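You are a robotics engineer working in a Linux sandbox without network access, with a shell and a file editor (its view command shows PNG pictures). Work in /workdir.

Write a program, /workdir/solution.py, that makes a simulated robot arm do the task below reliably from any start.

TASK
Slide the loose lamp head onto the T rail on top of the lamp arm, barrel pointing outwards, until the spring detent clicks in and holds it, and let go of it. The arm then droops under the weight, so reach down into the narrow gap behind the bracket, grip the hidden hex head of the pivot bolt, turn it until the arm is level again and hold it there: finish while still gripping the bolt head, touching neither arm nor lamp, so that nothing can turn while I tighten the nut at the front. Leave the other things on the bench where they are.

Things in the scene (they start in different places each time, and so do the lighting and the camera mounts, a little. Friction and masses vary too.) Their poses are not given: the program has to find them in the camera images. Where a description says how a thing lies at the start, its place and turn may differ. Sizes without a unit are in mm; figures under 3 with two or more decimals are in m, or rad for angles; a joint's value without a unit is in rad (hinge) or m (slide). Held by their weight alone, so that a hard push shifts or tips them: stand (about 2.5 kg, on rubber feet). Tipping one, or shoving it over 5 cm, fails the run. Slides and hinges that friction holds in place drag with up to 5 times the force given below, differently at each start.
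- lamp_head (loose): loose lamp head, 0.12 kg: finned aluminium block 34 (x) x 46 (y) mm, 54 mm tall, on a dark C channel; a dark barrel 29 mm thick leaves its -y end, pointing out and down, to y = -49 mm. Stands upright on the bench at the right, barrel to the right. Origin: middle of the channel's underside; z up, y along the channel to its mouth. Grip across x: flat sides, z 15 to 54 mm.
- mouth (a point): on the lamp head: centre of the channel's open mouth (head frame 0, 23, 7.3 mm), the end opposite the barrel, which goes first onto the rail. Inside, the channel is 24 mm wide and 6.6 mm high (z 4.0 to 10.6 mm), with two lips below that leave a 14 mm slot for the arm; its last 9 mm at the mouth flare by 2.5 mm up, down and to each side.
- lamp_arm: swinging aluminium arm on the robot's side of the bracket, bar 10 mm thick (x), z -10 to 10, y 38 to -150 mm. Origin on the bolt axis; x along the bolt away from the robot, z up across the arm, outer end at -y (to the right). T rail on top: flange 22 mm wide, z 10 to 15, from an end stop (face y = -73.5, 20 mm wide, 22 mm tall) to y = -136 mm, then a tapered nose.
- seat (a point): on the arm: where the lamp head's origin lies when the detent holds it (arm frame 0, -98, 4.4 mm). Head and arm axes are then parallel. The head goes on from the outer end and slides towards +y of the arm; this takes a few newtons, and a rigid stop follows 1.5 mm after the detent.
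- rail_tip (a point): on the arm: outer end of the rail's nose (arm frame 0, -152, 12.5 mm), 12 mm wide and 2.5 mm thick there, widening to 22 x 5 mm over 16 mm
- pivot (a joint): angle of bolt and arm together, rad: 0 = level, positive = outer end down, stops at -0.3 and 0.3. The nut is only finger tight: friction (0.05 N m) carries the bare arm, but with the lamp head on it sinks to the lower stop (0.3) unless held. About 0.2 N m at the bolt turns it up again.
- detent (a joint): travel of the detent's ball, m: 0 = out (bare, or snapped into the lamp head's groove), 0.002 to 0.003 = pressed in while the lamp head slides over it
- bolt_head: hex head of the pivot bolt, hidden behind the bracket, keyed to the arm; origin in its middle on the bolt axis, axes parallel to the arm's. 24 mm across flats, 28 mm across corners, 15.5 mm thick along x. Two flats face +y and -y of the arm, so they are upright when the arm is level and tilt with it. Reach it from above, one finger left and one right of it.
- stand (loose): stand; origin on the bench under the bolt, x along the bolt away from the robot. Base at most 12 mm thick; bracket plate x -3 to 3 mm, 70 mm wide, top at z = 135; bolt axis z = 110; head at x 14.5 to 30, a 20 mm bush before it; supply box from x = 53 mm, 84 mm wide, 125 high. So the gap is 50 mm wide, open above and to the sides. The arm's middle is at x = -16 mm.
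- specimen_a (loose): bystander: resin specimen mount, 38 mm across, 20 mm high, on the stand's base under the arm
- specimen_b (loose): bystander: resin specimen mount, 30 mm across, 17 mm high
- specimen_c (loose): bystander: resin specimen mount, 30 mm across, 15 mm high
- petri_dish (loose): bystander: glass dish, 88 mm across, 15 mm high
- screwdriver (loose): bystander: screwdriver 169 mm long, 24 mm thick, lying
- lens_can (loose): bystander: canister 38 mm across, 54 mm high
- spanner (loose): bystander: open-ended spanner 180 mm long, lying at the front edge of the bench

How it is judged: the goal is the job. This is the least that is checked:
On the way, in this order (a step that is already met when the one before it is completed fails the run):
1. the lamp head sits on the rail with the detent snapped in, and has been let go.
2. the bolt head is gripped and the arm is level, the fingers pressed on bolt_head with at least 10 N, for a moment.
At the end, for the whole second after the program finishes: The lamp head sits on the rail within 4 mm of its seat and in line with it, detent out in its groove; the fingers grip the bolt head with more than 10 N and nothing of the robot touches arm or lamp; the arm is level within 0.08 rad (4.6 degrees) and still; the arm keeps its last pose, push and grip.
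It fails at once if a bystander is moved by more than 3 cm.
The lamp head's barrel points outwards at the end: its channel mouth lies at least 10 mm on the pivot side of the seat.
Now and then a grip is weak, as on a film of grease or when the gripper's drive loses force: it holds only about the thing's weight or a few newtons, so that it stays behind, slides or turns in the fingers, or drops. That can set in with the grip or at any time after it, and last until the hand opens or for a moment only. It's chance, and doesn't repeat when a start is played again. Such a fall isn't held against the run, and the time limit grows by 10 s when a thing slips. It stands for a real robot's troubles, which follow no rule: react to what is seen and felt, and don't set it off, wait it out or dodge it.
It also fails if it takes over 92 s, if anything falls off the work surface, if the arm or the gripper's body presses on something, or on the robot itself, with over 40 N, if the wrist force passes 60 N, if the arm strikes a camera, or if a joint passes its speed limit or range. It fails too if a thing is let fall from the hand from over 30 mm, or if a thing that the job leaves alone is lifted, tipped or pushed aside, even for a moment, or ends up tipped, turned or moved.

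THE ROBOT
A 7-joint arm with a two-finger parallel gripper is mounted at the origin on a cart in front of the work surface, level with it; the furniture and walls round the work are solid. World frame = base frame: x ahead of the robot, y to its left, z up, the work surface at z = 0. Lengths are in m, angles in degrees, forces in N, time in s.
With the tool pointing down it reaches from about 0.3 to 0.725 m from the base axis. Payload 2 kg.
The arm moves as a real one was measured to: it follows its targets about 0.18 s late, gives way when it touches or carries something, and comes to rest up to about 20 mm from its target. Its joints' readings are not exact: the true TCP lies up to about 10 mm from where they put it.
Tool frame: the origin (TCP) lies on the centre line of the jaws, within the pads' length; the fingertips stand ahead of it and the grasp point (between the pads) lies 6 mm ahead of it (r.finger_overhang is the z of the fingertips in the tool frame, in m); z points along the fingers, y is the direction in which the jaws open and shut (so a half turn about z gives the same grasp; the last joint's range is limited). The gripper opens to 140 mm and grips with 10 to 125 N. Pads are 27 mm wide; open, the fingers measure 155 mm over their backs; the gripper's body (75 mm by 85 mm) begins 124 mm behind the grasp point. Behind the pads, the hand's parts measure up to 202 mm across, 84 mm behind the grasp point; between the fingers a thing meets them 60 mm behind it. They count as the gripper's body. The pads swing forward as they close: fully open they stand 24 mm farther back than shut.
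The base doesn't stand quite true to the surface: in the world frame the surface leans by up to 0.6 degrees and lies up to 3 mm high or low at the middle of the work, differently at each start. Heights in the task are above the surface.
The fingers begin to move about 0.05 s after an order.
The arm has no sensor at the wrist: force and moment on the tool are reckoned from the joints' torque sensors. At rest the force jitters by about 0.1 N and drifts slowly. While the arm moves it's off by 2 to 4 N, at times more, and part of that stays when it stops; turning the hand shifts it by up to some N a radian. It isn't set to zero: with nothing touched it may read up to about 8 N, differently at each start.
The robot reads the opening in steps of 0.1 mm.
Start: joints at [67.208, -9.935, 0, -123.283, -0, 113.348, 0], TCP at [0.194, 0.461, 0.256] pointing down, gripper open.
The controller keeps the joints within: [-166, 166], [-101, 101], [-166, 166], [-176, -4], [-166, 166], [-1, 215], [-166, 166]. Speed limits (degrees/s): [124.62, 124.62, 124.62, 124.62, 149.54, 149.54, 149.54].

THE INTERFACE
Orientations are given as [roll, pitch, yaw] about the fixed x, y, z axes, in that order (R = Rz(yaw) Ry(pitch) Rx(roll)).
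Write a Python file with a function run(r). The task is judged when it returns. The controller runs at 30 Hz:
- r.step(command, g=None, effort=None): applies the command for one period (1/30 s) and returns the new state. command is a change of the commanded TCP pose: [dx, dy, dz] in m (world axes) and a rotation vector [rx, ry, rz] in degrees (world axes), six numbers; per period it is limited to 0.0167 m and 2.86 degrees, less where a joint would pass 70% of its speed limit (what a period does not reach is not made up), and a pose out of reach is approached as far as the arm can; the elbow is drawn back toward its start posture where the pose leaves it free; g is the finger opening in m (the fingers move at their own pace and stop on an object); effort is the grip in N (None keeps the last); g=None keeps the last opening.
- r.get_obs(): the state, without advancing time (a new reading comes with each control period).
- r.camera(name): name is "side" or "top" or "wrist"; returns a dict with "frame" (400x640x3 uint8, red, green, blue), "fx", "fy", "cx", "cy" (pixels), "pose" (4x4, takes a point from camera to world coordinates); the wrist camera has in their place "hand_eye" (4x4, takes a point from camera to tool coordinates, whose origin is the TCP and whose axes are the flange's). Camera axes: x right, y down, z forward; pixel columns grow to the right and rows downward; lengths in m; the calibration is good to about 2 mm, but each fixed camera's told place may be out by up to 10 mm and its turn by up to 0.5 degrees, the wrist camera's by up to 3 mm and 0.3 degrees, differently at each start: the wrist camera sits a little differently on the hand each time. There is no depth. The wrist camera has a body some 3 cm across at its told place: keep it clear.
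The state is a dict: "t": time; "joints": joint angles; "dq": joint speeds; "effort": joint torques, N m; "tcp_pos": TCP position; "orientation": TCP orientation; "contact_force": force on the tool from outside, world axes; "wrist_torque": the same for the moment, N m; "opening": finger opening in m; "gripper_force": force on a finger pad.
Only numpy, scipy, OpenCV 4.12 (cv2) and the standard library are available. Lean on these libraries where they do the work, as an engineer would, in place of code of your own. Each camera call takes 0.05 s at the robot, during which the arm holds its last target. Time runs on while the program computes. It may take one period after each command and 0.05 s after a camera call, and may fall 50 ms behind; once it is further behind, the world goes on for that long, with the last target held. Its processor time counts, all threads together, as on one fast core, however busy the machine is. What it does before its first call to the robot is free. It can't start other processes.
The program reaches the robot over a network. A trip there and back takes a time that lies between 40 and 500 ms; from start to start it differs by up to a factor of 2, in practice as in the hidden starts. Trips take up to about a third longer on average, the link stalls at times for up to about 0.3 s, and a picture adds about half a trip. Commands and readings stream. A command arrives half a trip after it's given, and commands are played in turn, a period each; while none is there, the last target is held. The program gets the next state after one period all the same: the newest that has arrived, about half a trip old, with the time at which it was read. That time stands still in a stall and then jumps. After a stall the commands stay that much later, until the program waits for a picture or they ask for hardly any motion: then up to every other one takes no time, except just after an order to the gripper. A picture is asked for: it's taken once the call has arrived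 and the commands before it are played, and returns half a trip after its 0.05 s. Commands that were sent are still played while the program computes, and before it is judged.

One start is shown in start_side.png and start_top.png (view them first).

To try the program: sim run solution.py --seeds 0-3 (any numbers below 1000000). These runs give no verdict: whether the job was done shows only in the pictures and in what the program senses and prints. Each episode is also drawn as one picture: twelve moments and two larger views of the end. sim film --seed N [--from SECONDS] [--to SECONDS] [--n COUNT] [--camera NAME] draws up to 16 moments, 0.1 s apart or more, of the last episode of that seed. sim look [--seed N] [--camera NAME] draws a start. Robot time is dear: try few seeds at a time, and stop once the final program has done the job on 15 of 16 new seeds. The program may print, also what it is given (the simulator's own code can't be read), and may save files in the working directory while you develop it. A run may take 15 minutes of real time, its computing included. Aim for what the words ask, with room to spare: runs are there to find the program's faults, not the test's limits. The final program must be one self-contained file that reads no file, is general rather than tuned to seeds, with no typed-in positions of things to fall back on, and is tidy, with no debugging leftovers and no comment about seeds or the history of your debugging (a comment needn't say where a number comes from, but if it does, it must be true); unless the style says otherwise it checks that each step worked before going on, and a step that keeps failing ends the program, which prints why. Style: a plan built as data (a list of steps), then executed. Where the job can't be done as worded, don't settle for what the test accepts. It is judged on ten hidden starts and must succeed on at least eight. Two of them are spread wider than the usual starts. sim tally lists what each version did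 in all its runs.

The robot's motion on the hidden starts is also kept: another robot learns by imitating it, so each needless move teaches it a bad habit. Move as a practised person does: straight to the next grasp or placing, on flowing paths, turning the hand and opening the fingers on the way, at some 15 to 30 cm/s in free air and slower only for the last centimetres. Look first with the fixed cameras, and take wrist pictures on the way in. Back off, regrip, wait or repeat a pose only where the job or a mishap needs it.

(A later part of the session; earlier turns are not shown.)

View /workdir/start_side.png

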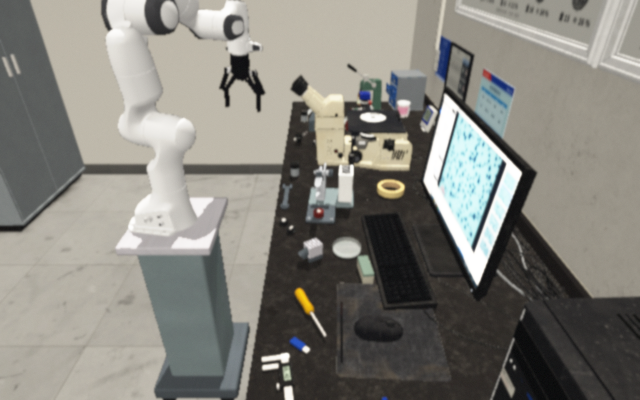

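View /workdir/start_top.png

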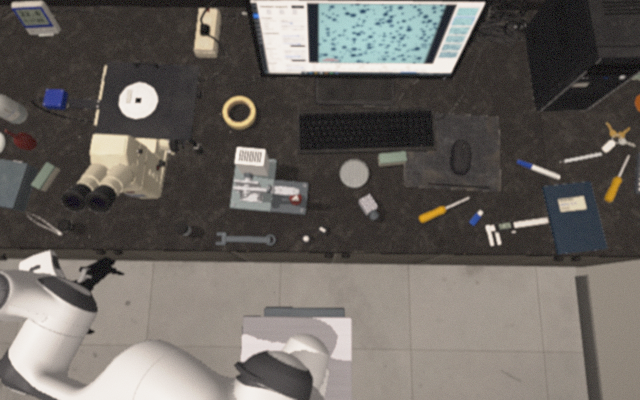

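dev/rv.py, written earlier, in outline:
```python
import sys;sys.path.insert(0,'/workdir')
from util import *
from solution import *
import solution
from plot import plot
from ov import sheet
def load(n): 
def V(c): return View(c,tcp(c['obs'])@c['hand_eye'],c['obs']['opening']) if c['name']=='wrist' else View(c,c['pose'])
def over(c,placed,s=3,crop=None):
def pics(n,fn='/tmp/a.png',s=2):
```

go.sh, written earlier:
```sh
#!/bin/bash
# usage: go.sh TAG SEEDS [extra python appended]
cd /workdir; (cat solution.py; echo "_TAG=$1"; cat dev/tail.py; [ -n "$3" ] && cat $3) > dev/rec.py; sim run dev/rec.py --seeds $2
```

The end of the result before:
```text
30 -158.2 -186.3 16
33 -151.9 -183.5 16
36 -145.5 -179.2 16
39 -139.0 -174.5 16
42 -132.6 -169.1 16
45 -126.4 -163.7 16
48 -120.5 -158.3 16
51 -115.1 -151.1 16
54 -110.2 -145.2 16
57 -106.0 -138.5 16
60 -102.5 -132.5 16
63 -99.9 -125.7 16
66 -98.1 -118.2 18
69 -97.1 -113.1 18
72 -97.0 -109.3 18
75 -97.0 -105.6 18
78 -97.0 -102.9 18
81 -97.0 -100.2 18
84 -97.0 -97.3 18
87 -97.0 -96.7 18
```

```bash
cd /workdir && (cat dev/f1.py; echo "FAULTS=[('slide_on',1,52,.0348,40),('level_arm',1,25,'weak',0)]") > dev/fx.py; dev/go.sh 8 100 dev/fx.py | cut -c1-170; python3 - <<'E'
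import sys;sys.path.insert(0,'/workdir/dev')
from rv import *
pics('8_')
E
```

View /tmp/a.png

```text
seed 100: ran (41.07 s, 1.61 s of it while the program computed)
  peaks (forces smoothed over 0.04 s; joint_speed as a share of its limit): {'wrist_N': 8.68, 'joint_speed': 0.64}
  printed:
          survey_stand (0.8918, <[565.3 163.7  -0. ] [ 0.  0. -6.]>)
          survey_head (0.9758, <[ 485.9 -231.    -0. ] [ 0.  0. 50.]>)
          locate_head (0.7069, <[ 495.  -223.1    2.2] [-0.3  0.7 49.8]>)
      7.5 grip_head open 32.0 gf 81 F [-0.9 -0.9 -3.3] held [ 0.61 -0.   41.95] on arm <[ -21.1 -400.1 -110. ] [-0.1  0.7 56. ]>
    carry_to_rail: the grip on the lamp head has weakened; remedy: set head down.
          locate_held (0.6898, <[ 497.4 -222.5   60.8] [-0.5  0.6 49.9]>)
          locate_head (0.711, <[ 491.7 -226.6    2.4] [-0.3  0.9 49.2]>)
     14.3 grip_head open 32.1 gf 81 F [-1.9 -0.5 -3. ] held [-0.1  -0.   38.24] on arm <[ -25.4 -405.9 -109.8] [-0.2  1.1 55.2]>
          locate_held (0.7267, <[535.  -33.4 145.8] [-0.  -0.1 -6.3]>)
          acquire_stand (<[581.  169.5  -2.2] [-1.3 -0.8 -8.9]>, -0.075)
          locate_stand ((0.8297, 0.8356), <[580.7 169.5  -1.7] [-0.8 -1.2 -8.7]>, -0.08239)
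     16.8 sight_rail open 32.1 gf 81 F [ 1.2  2.7 -2.4] held [-0.88  1.06 37.39] on arm <[   4.8 -211.4   18. ] [5.4 1.  2.5]>
          locate_held (0.684, <[531.3 -13.3 130.2] [-6.  -0.4 -9.1]>)
          locate_stand ((0.7679, 0.8145), <[581.5 171.1   0.1] [-0.8 -1.4 -8.6]>, -0.08422)
     18.7 line_up open 32.1 gf 81 F [ 0.1  2.1 -3.3] held [-0.51  1.07 37.26] on arm <[  -2.7 -192.2    2.4] [-0.5  0.6 -0.4]>
    >>> fault ('slide_on', 1, 52, 0.0348, 40)
          locate_held (0.7501, <[547.9  77.7 121.5] [-3.8 -1.2 -8.7]>)
          locate_stand ((0.7505, 0.4415), <[580.6 172.9   2. ] [-0.8 -1.4 -8.6]>, -0.0694)
     23.2 confirm_seat open 32.0 gf 81 F [ 0.9  3.8 -1.8] held [ 3.47  1.41 40.92] on arm <[   0.8 -100.7    1.8] [ 0.9 -0.  -0.1]>
    confirm_seat: the lamp head has stopped short of its seat; remedy: push again.
          locate_held (0.6914, <[546.7  80.7 122.8] [-4.7 -0.8 -8.6]>)
          locate_stand ((0.7487, 0.5509), <[580.7 173.    2.3] [-0.8 -1.4 -8.6]>, -0.05722)
          locate_stand ((0.7486, 0.545), <[580.7 173.    2.3] [-0.8 -1.4 -8.5]>, -0.0428)
     25.9 confirm_seat open 32.0 gf 81 F [ 1.   2.5 -3.8] held [ 3.82  1.37 41.95] on arm <[ -0.9 -98.2   4.2] [-0.7  0.3  0.1]>
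          locate_lamp ((0.7157, 0.7809, 0.7769), <[581.7 173.6   2.1] [-0.7 -1.5 -9.1]>, 0.2695, -0.09993)
     29.5 sight_bolt open 52.0 gf 0 F [-0.4 -1.1 -2.7] 
     31.6 grip_bolt open 21.1 gf 70 F [-1.3 -2.1 -1.7] 
    >>> fault ('level_arm', 1, 25, 'weak', 0)
     34.0 confirm_level open 21.1 gf 3 F [-0.6 -0.8 -1.9] 
    confirm_level: the grip on the bolt head has weakened; remedy: regrip bolt.
          locate_lamp ((0.8638, 0.6983, 0.7889), <[580.7 175.9   2.6] [-0.6 -1.3 -8.9]>, 0.2392, -0.1005)
     35.4 sight_bolt open 52.0 gf 0 F [-0.4 -1.2 -1.2] 
     37.0 grip_bolt open 20.4 gf 69 F [-1.  -3.6  0.6] 
          locate_lamp ((0.8085, 0.6225, 0.7437), <[580.7 176.    2.1] [-0.6 -1.3 -8.8]>, 0.01568, -0.1005)
     39.3 confirm_level open 20.4 gf 69 F [-0.6 -2.3  1.2] 
    Done: the lamp head is seated and the arm is held +0.9 degrees from level.
    /workdir/dev/data/run_8_6349.pkl trip 0.41
seed 100 drawn, picture: /workdir/pics/film_23_100.png
1 run
```

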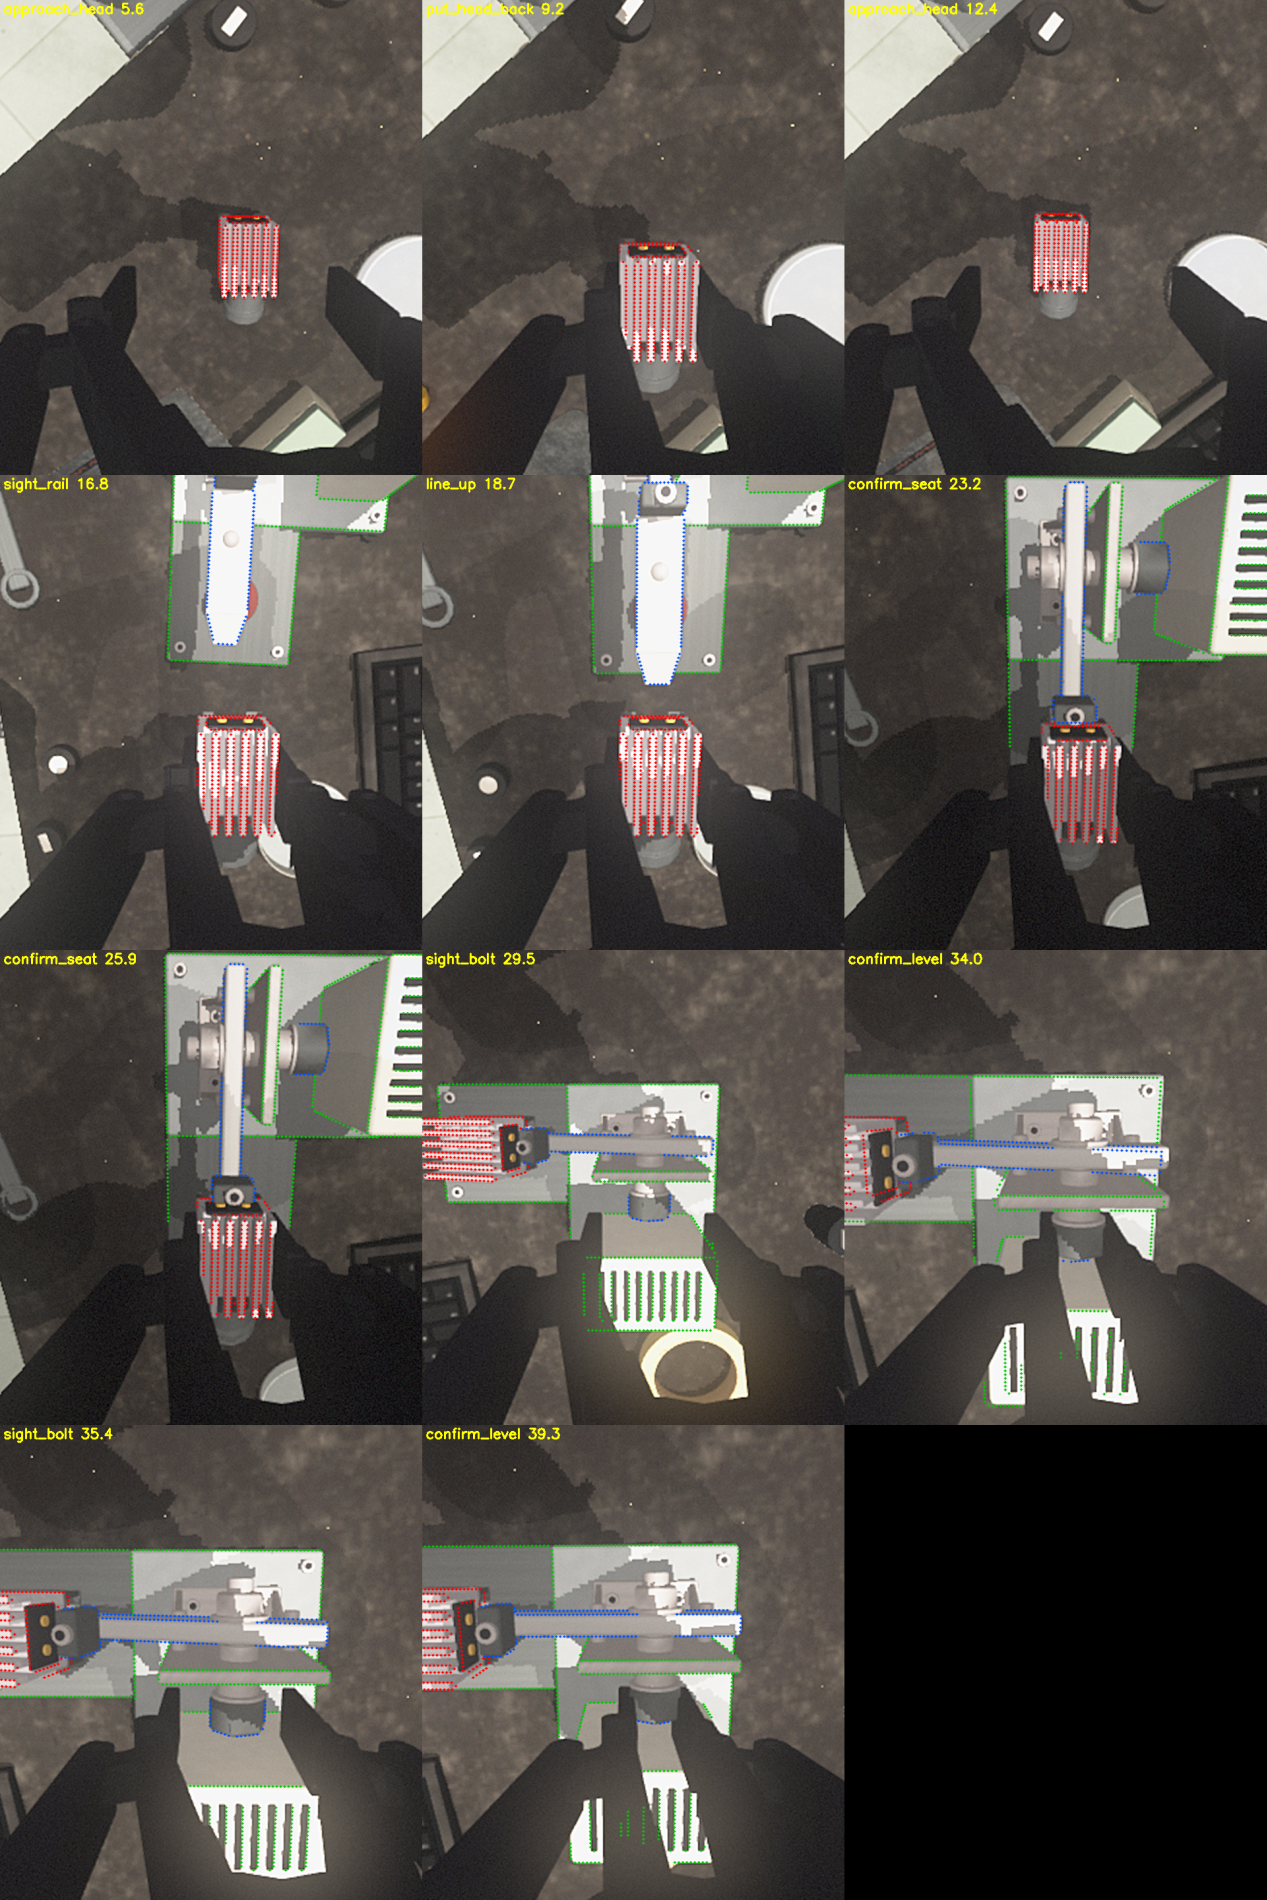

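```bash
cd /workdir && python3 - <<'E'
import sys;sys.path.insert(0,'dev')
from rv import *
L,P,E=load('8_')
print(E)
np.set_printoptions(precision=1,suppress=True,linewidth=200)
n=[e[1] for e in E if e[0]=='put_head_back'][0];m=[e[1] for e in E if e[0]=='carry_to_rail'][1]
for i in list(range(n-3,n+8))+list(range(n+8,m+5,4)):
    l=L[i];s=l['s']
    print(i,l['step'],'%.2f'%s['t'],'%.1f %.0f'%(s['opening']*1e3,s['gripper_force']),(tcp(s)[:3,3]*1e3),l['place'][:3]*1e3,l['trim'][:3]*1e3,s['contact_force'])
st=P[-1]['post']['stand']
n=[e[1] for e in E if e[0]=='grip_bolt'][0]
f=lambda T:np.r_[(np.linalg.inv(st)@T)[:3,3]*1e3,57.3*np.arctan2((st[:3,:3].T@T[:3,2])[1],-(st[:3,:3].T@T[:3,2])[2])]
for i in range(n,len(L),5):
    l=L[i];s=l['s']
    print(i,l['step'],'%.2f'%s['t'],'%.1f %.0f'%(s['opening']*1e3,s['gripper_force']),f(tcp(s)),f(pose_of(l['place'])),l['trim'][:3]*1e3,s['contact_force'])
E
```

```text
[('survey', 0), ('approach_head', 0), ('reach_head', 124), ('grip_head', 156), ('carry_to_rail', 178), ('put_head_back', 184), ('release_head', 240), ('approach_head', 252), ('reach_head', 282), ('grip_head', 314), ('carry_to_rail', 337), ('sight_rail', 383), ('line_up', 389), ('slide_on', 418), ('confirm_seat', 524), ('slide_on', 530), ('confirm_seat', 578), ('let_go', 584), ('approach_bolt', 590), ('sight_bolt', 660), ('reach_bolt', 666), ('grip_bolt', 701), ('level_arm', 724), ('confirm_level', 769), ('release_bolt', 775), ('sight_bolt', 790), ('reach_bolt', 796), ('grip_bolt', 813), ('level_arm', 836), ('confirm_level', 877)]
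181 carry_to_rail 7.62 32.0 81 [ 495.  -221.3   43.6] [ 495.4 -222.7   53.1] [-0.2  0.1  0.7] [-0.9 -0.4 -1.7]
182 carry_to_rail 7.67 32.0 82 [ 495.  -221.2   43.4] [ 495.4 -222.7   56.8] [-0.2  0.   0.8] [-1.3 -0.4  0.9]
183 carry_to_rail 7.70 32.6 54 [ 495.  -221.2   43.4] [ 495.4 -222.7   61.2] [-0.2 -0.   1. ] [-0.2 -0.6 -2.1]
184 put_head_back 7.73 32.8 47 [ 495.  -221.1   43.3] [ 495.4 -222.7   61.7] [-0.2 -0.1  1.2] [-0.6 -0.1 -1.9]
185 put_head_back 7.77 32.9 45 [ 495.  -221.1   43.3] [ 495.4 -222.7   62.9] [-0.2 -0.2  1.3] [-0.8 -0.5 -0.5]
186 put_head_back 7.80 32.9 44 [ 495.1 -221.    43.3] [ 495.4 -222.6   65. ] [-0.2 -0.3  1.4] [-1.4 -0.3  0.6]
187 put_head_back 7.83 32.9 44 [ 495.1 -221.    43.2] [ 495.3 -222.6   67.8] [-0.2 -0.3  1.6] [-1.8 -0.5  0.9]
188 put_head_back 7.87 32.9 44 [ 495.2 -221.    43.2] [ 495.3 -222.6   71. ] [-0.2 -0.4  1.7] [-2.2 -0.9  1.3]
189 put_head_back 7.89 32.9 44 [ 495.2 -221.    43.2] [ 495.2 -222.5   74.6] [-0.2 -0.5  1.8] [-2.  -1.1  1.1]
190 put_head_back 7.93 32.9 44 [ 495.2 -221.    43.2] [ 495.2 -222.5   78.4] [-0.2 -0.5  1.9] [-1.7 -1.2  1.1]
191 put_head_back 7.96 32.9 44 [ 495.2 -221.    43.2] [ 495.1 -222.4   82.2] [-0.2 -0.5  1.9] [-1.7 -1.2  1.2]
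192 put_head_back 8.00 32.9 44 [ 495.3 -221.    43.2] [ 495.1 -222.4   85.7] [-0.2 -0.5  1.9] [-1.8 -1.1  1.2]
196 put_head_back 8.13 32.9 44 [ 495.9 -220.9   44.1] [ 494.9 -222.3   94. ] [-0.2 -0.6  1.9] [-1.  -0.6 -4.8]
200 put_head_back 8.27 32.9 44 [ 496.5 -221.1   53.9] [ 494.9 -222.3   94.2] [-0.2 -0.6  2. ] [-1.1 -0.5 -3. ]
204 put_head_back 8.40 32.9 44 [ 498.  -220.4   68.1] [ 494.9 -222.3   94.2] [-0.2 -0.6  2. ] [-0.9  0.7 -4.1]
208 put_head_back 9.25 32.9 44 [ 497.2 -220.3  101.6] [ 494.9 -222.3   92.3] [-0.7 -1.1  0.1] [-0.4 -0.2 -2.9]
212 put_head_back 9.38 32.9 44 [ 497.2 -220.2  101.6] [ 494.9 -222.1   84.3] [-1.1 -1.4 -1. ] [-0.5 -0.4 -3. ]
216 put_head_back 9.50 32.9 44 [ 497.2 -220.2  101.6] [ 494.9 -221.8   72.1] [-1.2 -1.5 -1.6] [-0.6 -0.4 -3.1]
220 put_head_back 9.65 32.9 44 [ 497.2 -220.2  101.6] [ 494.9 -221.5   59. ] [-1.3 -1.6 -1.9] [-0.7 -0.4 -3. ]
224 put_head_back 9.78 32.9 44 [ 496.8 -220.3  100.7] [ 494.9 -221.2   48.5] [-1.5 -1.7 -2.3] [-0.2  0.4 -2.4]
228 put_head_back 9.92 32.9 44 [ 495.4 -221.    92.3] [ 494.9 -221.1   43.3] [-1.5 -1.9 -2.7] [-1.9  0.6 -1.6]
232 put_head_back 10.04 32.9 44 [ 493.9 -221.8   77.8] [ 494.9 -221.1   43. ] [-1.5 -1.9 -2.8] [-0.8 -0.4 -1.9]
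236 put_head_back 10.18 32.9 44 [ 492.7 -222.4   59.7] [ 494.9 -221.1   43. ] [-1.5 -1.9 -2.8] [-1.  -0.8 -3.6]
240 release_head 10.32 32.9 44 [ 492.3 -222.5   45.8] [ 494.9 -221.1   43. ] [-1.5 -1.9 -2.8] [-1.   0.3 -2.6]
244 release_head 10.45 32.9 47 [ 492.9 -223.    40.6] [ 494.9 -221.1   43. ] [-1.5 -1.9 -2.8] [-0.9 -0.9 -1. ]
248 release_head 10.58 32.9 47 [ 493.3 -223.    40.6] [ 494.9 -221.1   43. ] [-1.5 -1.9 -2.8] [-0.8 -0.6 -1.3]
252 approach_head 10.72 32.9 45 [ 493.5 -222.7   40.5] [ 494.9 -221.1   43.5] [-1.4 -1.7 -2.6] [-0.3 -0.4 -1.8]
256 approach_head 10.84 45.0 0 [ 493.7 -222.5   40.5] [ 495.  -221.3   53.6] [-1.  -1.3 -1.9] [-1.  -0.4 -0.5]
260 approach_head 10.98 62.0 0 [ 493.8 -222.2   40.4] [ 495.1 -221.6   74. ] [-0.8 -1.1 -1.4] [-1.7  0.2 -0.7]
264 approach_head 11.12 62.0 0 [ 493.8 -222.    40.4] [ 495.2 -222.1   98.6] [-0.7 -1.1 -1.1] [-1.5  0.4 -0.8]
268 approach_head 11.24 74.0 0 [ 493.9 -221.9   40.3] [ 495.4 -222.5  119.6] [-0.7 -1.1 -1. ] [-1.3  0.4 -0.9]
272 approach_head 11.38 94.9 0 [ 494.8 -221.9   43.3] [ 495.4 -222.7  130.5] [-0.7 -1.1 -0.9] [ 0.1 -0.1 -3. ]
276 approach_head 11.52 94.9 0 [ 495.6 -221.6   60. ] [ 495.4 -222.7  131.2] [-0.7 -1.1 -0.8] [-1.3  0.5 -3.2]
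280 approach_head 11.65 94.9 0 [ 497.6 -222.3   88.6] [ 495.4 -222.7  131.2] [-0.7 -1.1 -0.8] [-1.5 -0.1 -2.7]
284 reach_head 12.57 94.9 0 [ 496.5 -221.2  137.9] [ 495.1 -223.1  127.5] [-0.9 -1.4 -2.4] [-1.  -1.  -1.4]
288 reach_head 12.72 94.9 0 [ 496.5 -221.2  137.9] [ 493.8 -224.4  113.9] [-1.  -1.5 -3. ] [-1.  -0.8 -1.5]
292 reach_head 12.84 94.9 0 [ 496.5 -221.2  137.9] [ 492.6 -225.7   98. ] [-1.1 -1.6 -3.3] [-1.  -0.8 -1.6]
296 reach_head 12.97 94.1 0 [ 496.5 -221.2  137.9] [ 492.2 -226.1   85.6] [-1.1 -1.6 -3.6] [-1.  -0.9 -1.6]
300 reach_head 13.11 63.4 0 [ 495.7 -221.3  136.1] [ 492.2 -226.1   73.1] [-1.1 -1.7 -3.9] [-1.5 -0.2 -0.1]
304 reach_head 13.25 62.0 0 [ 493.7 -223.   122.3] [ 492.2 -226.1   60.2] [-1.1 -1.8 -4.1] [-1.2  0.3 -0.7]
308 reach_head 13.38 62.0 0 [ 491.  -225.6  100.7] [ 492.2 -226.1   50.4] [-1.  -1.8 -4.1] [-2.1 -1.7 -1.4]
312 reach_head 13.51 62.0 0 [ 489.3 -227.5   82.7] [ 492.2 -226.1   46.5] [-0.9 -1.7 -4. ] [-0.9 -0.1 -3. ]
316 grip_head 13.65 62.0 0 [ 489.5 -228.1   69.5] [ 492.2 -226.1   46.4] [-0.8 -1.6 -4. ] [-0.4  0.1 -0.4]
320 grip_head 13.78 62.0 0 [ 490.1 -228.    58.5] [ 492.2 -226.1   46.4] [-0.7 -1.6 -4. ] [ 0.2 -0.7 -1. ]
324 grip_head 13.92 62.0 0 [ 490.3 -227.6   47.7] [ 492.2 -226.1   46.4] [-0.6 -1.5 -4. ] [-0.7  0.5 -0.9]
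328 grip_head 14.05 62.0 0 [ 490.3 -227.3   40.6] [ 492.2 -226.1   46.4] [-0.5 -1.4 -4. ] [-0.8 -0.4 -2.2]
332 grip_head 14.18 32.5 63 [ 491.1 -227.2   39.9] [ 492.2 -226.1   46.4] [-0.5 -1.4 -4. ] [-6.  -0.1 16.6]
336 grip_head 14.32 32.1 81 [ 491.5 -227.4   40.7] [ 492.2 -226.1   46.4] [-0.5 -1.4 -4. ] [-1.9 -0.5 -3. ]
340 carry_to_rail 14.45 32.1 81 [ 491.1 -226.9   40.4] [ 492.2 -226.1   53.3] [-0.3 -1.2 -2.1] [-1.8 -1.  -3. ]
701 grip_bolt 30.86 52.0 0 [ 27.4 -18.8 142.3  15.5] [ 27.   -2.9 116.1  15.4] [ 0.5 -1.  -0.2] [-0.7 -3.  -2.4]
706 grip_bolt 31.02 52.0 0 [ 26.6  -8.4 130.6  15.4] [ 27.   -2.9 116.1  15.4] [ 0.5 -0.5 -0.1] [-0.3 -3.1 -2.7]
711 grip_bolt 31.19 52.0 0 [ 26.2  -3.2 119.4  15.3] [ 27.   -2.9 116.1  15.4] [ 0.5 -0.6 -0.1] [ 0.5 -1.8 -2. ]
716 grip_bolt 31.36 46.1 0 [ 26.8  -3.1 113.6  15.2] [ 27.   -2.9 116.1  15.4] [ 0.5 -0.6 -0.1] [-0.5 -2.1 -1.6]
721 grip_bolt 31.52 21.1 70 [ 26.9  -0.2 114.7  15.6] [ 27.   -2.9 116.1  15.4] [ 0.5 -0.6 -0.1] [-1.2 -1.6 -2.9]
726 level_arm 31.69 21.1 70 [ 26.9  -0.2 114.7  15.6] [ 27.   -2.8 116.   15. ] [ 0.5 -1.3  0.2] [-1.2 -2.1 -1.9]
731 level_arm 31.85 21.1 70 [ 26.9  -0.2 114.7  15.6] [ 26.9  -2.2 115.7  12.6] [ 0.4 -2.   0.6] [-1.2 -2.1 -2. ]
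736 level_arm 32.02 21.1 70 [ 26.9  -0.2 114.7  15.6] [ 26.9  -1.2 115.2   8.9] [ 0.4 -2.5  0.8] [-1.2 -2.1 -2. ]
741 level_arm 32.18 21.1 70 [ 26.8  -0.1 114.7  15.6] [ 26.9  -0.2 114.6   4.8] [ 0.4 -2.7  0.9] [-1.2 -2.8 -2.5]
746 level_arm 32.35 21.1 70 [ 26.9  -0.1 114.8  14.3] [ 26.9   0.6 114.2   1.5] [ 0.4 -2.9  1. ] [ 0.3 -1.6 -3.9]
751 level_arm 32.52 21.1 3 [ 27.1   0.1 115.   10.8] [ 26.9   1.  113.9  -0. ] [ 0.4 -3.1  1.1] [ 0.6 -1.6 -2.9]
756 level_arm 32.69 21.1 3 [ 27.4   0.4 115.3   6.4] [ 26.9   1.  113.9  -0.1] [ 0.3 -3.2  1. ] [-0.4 -2.  -2. ]
761 level_arm 32.86 21.1 3 [ 27.6   0.7 115.5   2.6] [ 26.9   1.  113.9  -0.1] [ 0.3 -3.2  0.9] [ 0.7 -2.8 -0.7]
766 level_arm 33.02 21.1 3 [ 27.8   0.8 115.6   0.4] [ 26.9   1.  113.9  -0.1] [ 0.2 -3.2  0.8] [-0.4 -2.9 -0.7]
771 confirm_level 33.19 21.1 3 [ 27.8   0.7 115.6   0.1] [ 26.9   1.  113.9  -0.1] [ 0.1 -3.2  0.7] [-0.6 -1.1 -2. ]
776 release_bolt 34.08 21.1 70 [ 27.8   0.7 115.6   0. ] [ 26.9   1.  113.9  -0.1] [ 0.1 -3.2  0.7] [-0.5 -0.8 -1.9]
781 release_bolt 34.24 21.1 70 [ 27.8   0.7 115.6   0. ] [ 26.9   1.  113.9  -0.1] [ 0.1 -3.2  0.7] [-0.6 -0.9 -1.8]
786 release_bolt 34.41 21.1 70 [ 27.8   0.7 115.6   0. ] [ 26.9   1.  113.9  -0.1] [ 0.1 -3.2  0.7] [-0.5 -0.8 -1.7]
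791 sight_bolt 34.58 39.3 0 [ 27.4   0.3 114.3  -0. ] [ 26.9   1.  113.9  -0.1] [ 0.1 -3.2  0.7] [-0.8 -1.1 -2. ]
796 reach_bolt 35.68 52.0 0 [ 27.8  -1.2 114.   -0.1] [ 26.9   1.  114.    0.1] [ 0.1 -3.   0.7] [-0.3 -1.  -1.2]
801 reach_bolt 35.83 52.0 0 [ 27.9  -1.2 114.   -0.1] [ 26.6   0.1 116.1   5. ] [ 0.  -2.6  0.7] [-0.3 -1.  -1.2]
806 reach_bolt 36.02 52.0 0 [ 27.8  -1.2 114.   -0.1] [ 26.1  -0.8 117.8  11.9] [-0.  -2.5  0.7] [-0.2 -1.  -1.3]
811 reach_bolt 36.18 52.0 0 [ 27.8  -1.2 114.   -0.1] [ 26.   -0.6 116.6  13.7] [-0.  -2.4  0.7] [-0.3 -1.1 -1.3]
816 grip_bolt 36.35 52.0 0 [ 25.6   4.3 114.4   2.4] [ 26.   -0.6 116.6  13.7] [-0.  -2.4  0.7] [-0.   0.3 -2.3]
821 grip_bolt 36.52 52.0 0 [ 24.6   5.2 118.3  10.1] [ 26.   -0.6 116.6  13.7] [-0.  -2.6  0.7] [ 0.4 -1.4 -2.1]
826 grip_bolt 36.68 52.0 0 [ 28.7  -9.9 119.6  13.7] [ 26.   -0.6 116.6  13.7] [-0.  -2.6  0.6] [-0.8 -4.6 -1.4]
831 grip_bolt 36.85 22.0 36 [ 29.3  -1.8 122.7  14.5] [ 26.   -0.6 116.6  13.7] [-0.  -2.6  0.6] [ -3.2 -13.    6.4]
836 level_arm 37.02 20.4 69 [ 29.3  -2.1 122.9  14.3] [ 26.   -0.6 116.6  13.7] [-0.3 -2.4  0. ] [-0.9 -3.6  0.9]
841 level_arm 37.17 20.4 69 [ 29.3  -2.1 122.9  14.3] [ 26.4  -0.4 117.4  12. ] [-1.3 -1.8 -2.3] [-0.9 -3.2  0.9]
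846 level_arm 37.35 20.4 69 [ 29.3  -2.1 122.9  14.3] [ 27.3   0.  119.    8.5] [-1.9 -1.4 -3.6] [-0.9 -3.3  0.8]
851 level_arm 37.52 20.4 69 [ 29.3  -2.1 122.9  14.3] [ 28.3   0.5 121.    4.4] [-2.2 -1.2 -4.3] [-1.  -3.3  0.8]
856 level_arm 37.67 20.4 69 [ 29.3  -2.1 122.9  13.7] [ 29.1   0.9 122.4   1.2] [-2.5 -1.  -4.9] [-0.7 -1.3  1.3]
861 level_arm 37.85 20.4 69 [ 29.5  -1.2 123.4  10. ] [ 29.3   1.  123.    0. ] [-2.7 -0.9 -5.4] [ 0.  -3.7  1.3]
866 level_arm 38.00 20.4 69 [ 29.8  -0.4 123.7   6.1] [ 29.3   1.  123.    0. ] [-2.9 -0.8 -5.8] [-0.2 -2.8  1.1]
871 level_arm 38.17 20.4 69 [ 30.1   0.5 124.    2.1] [ 29.3   1.  123.    0. ] [-3.  -0.8 -6. ] [ 0.2 -3.5  1.2]
876 level_arm 38.35 20.4 69 [ 30.2   0.9 124.1  -0.1] [ 29.3   1.  123.    0. ] [-3.  -0.8 -6. ] [-0.5 -3.5  1.9]
881 confirm_level 38.52 20.4 69 [ 30.3   0.9 124.1  -0.2] [ 29.3   1.  123.    0. ] [-3.  -0.8 -6. ] [-0.9 -2.5  1.1]
```

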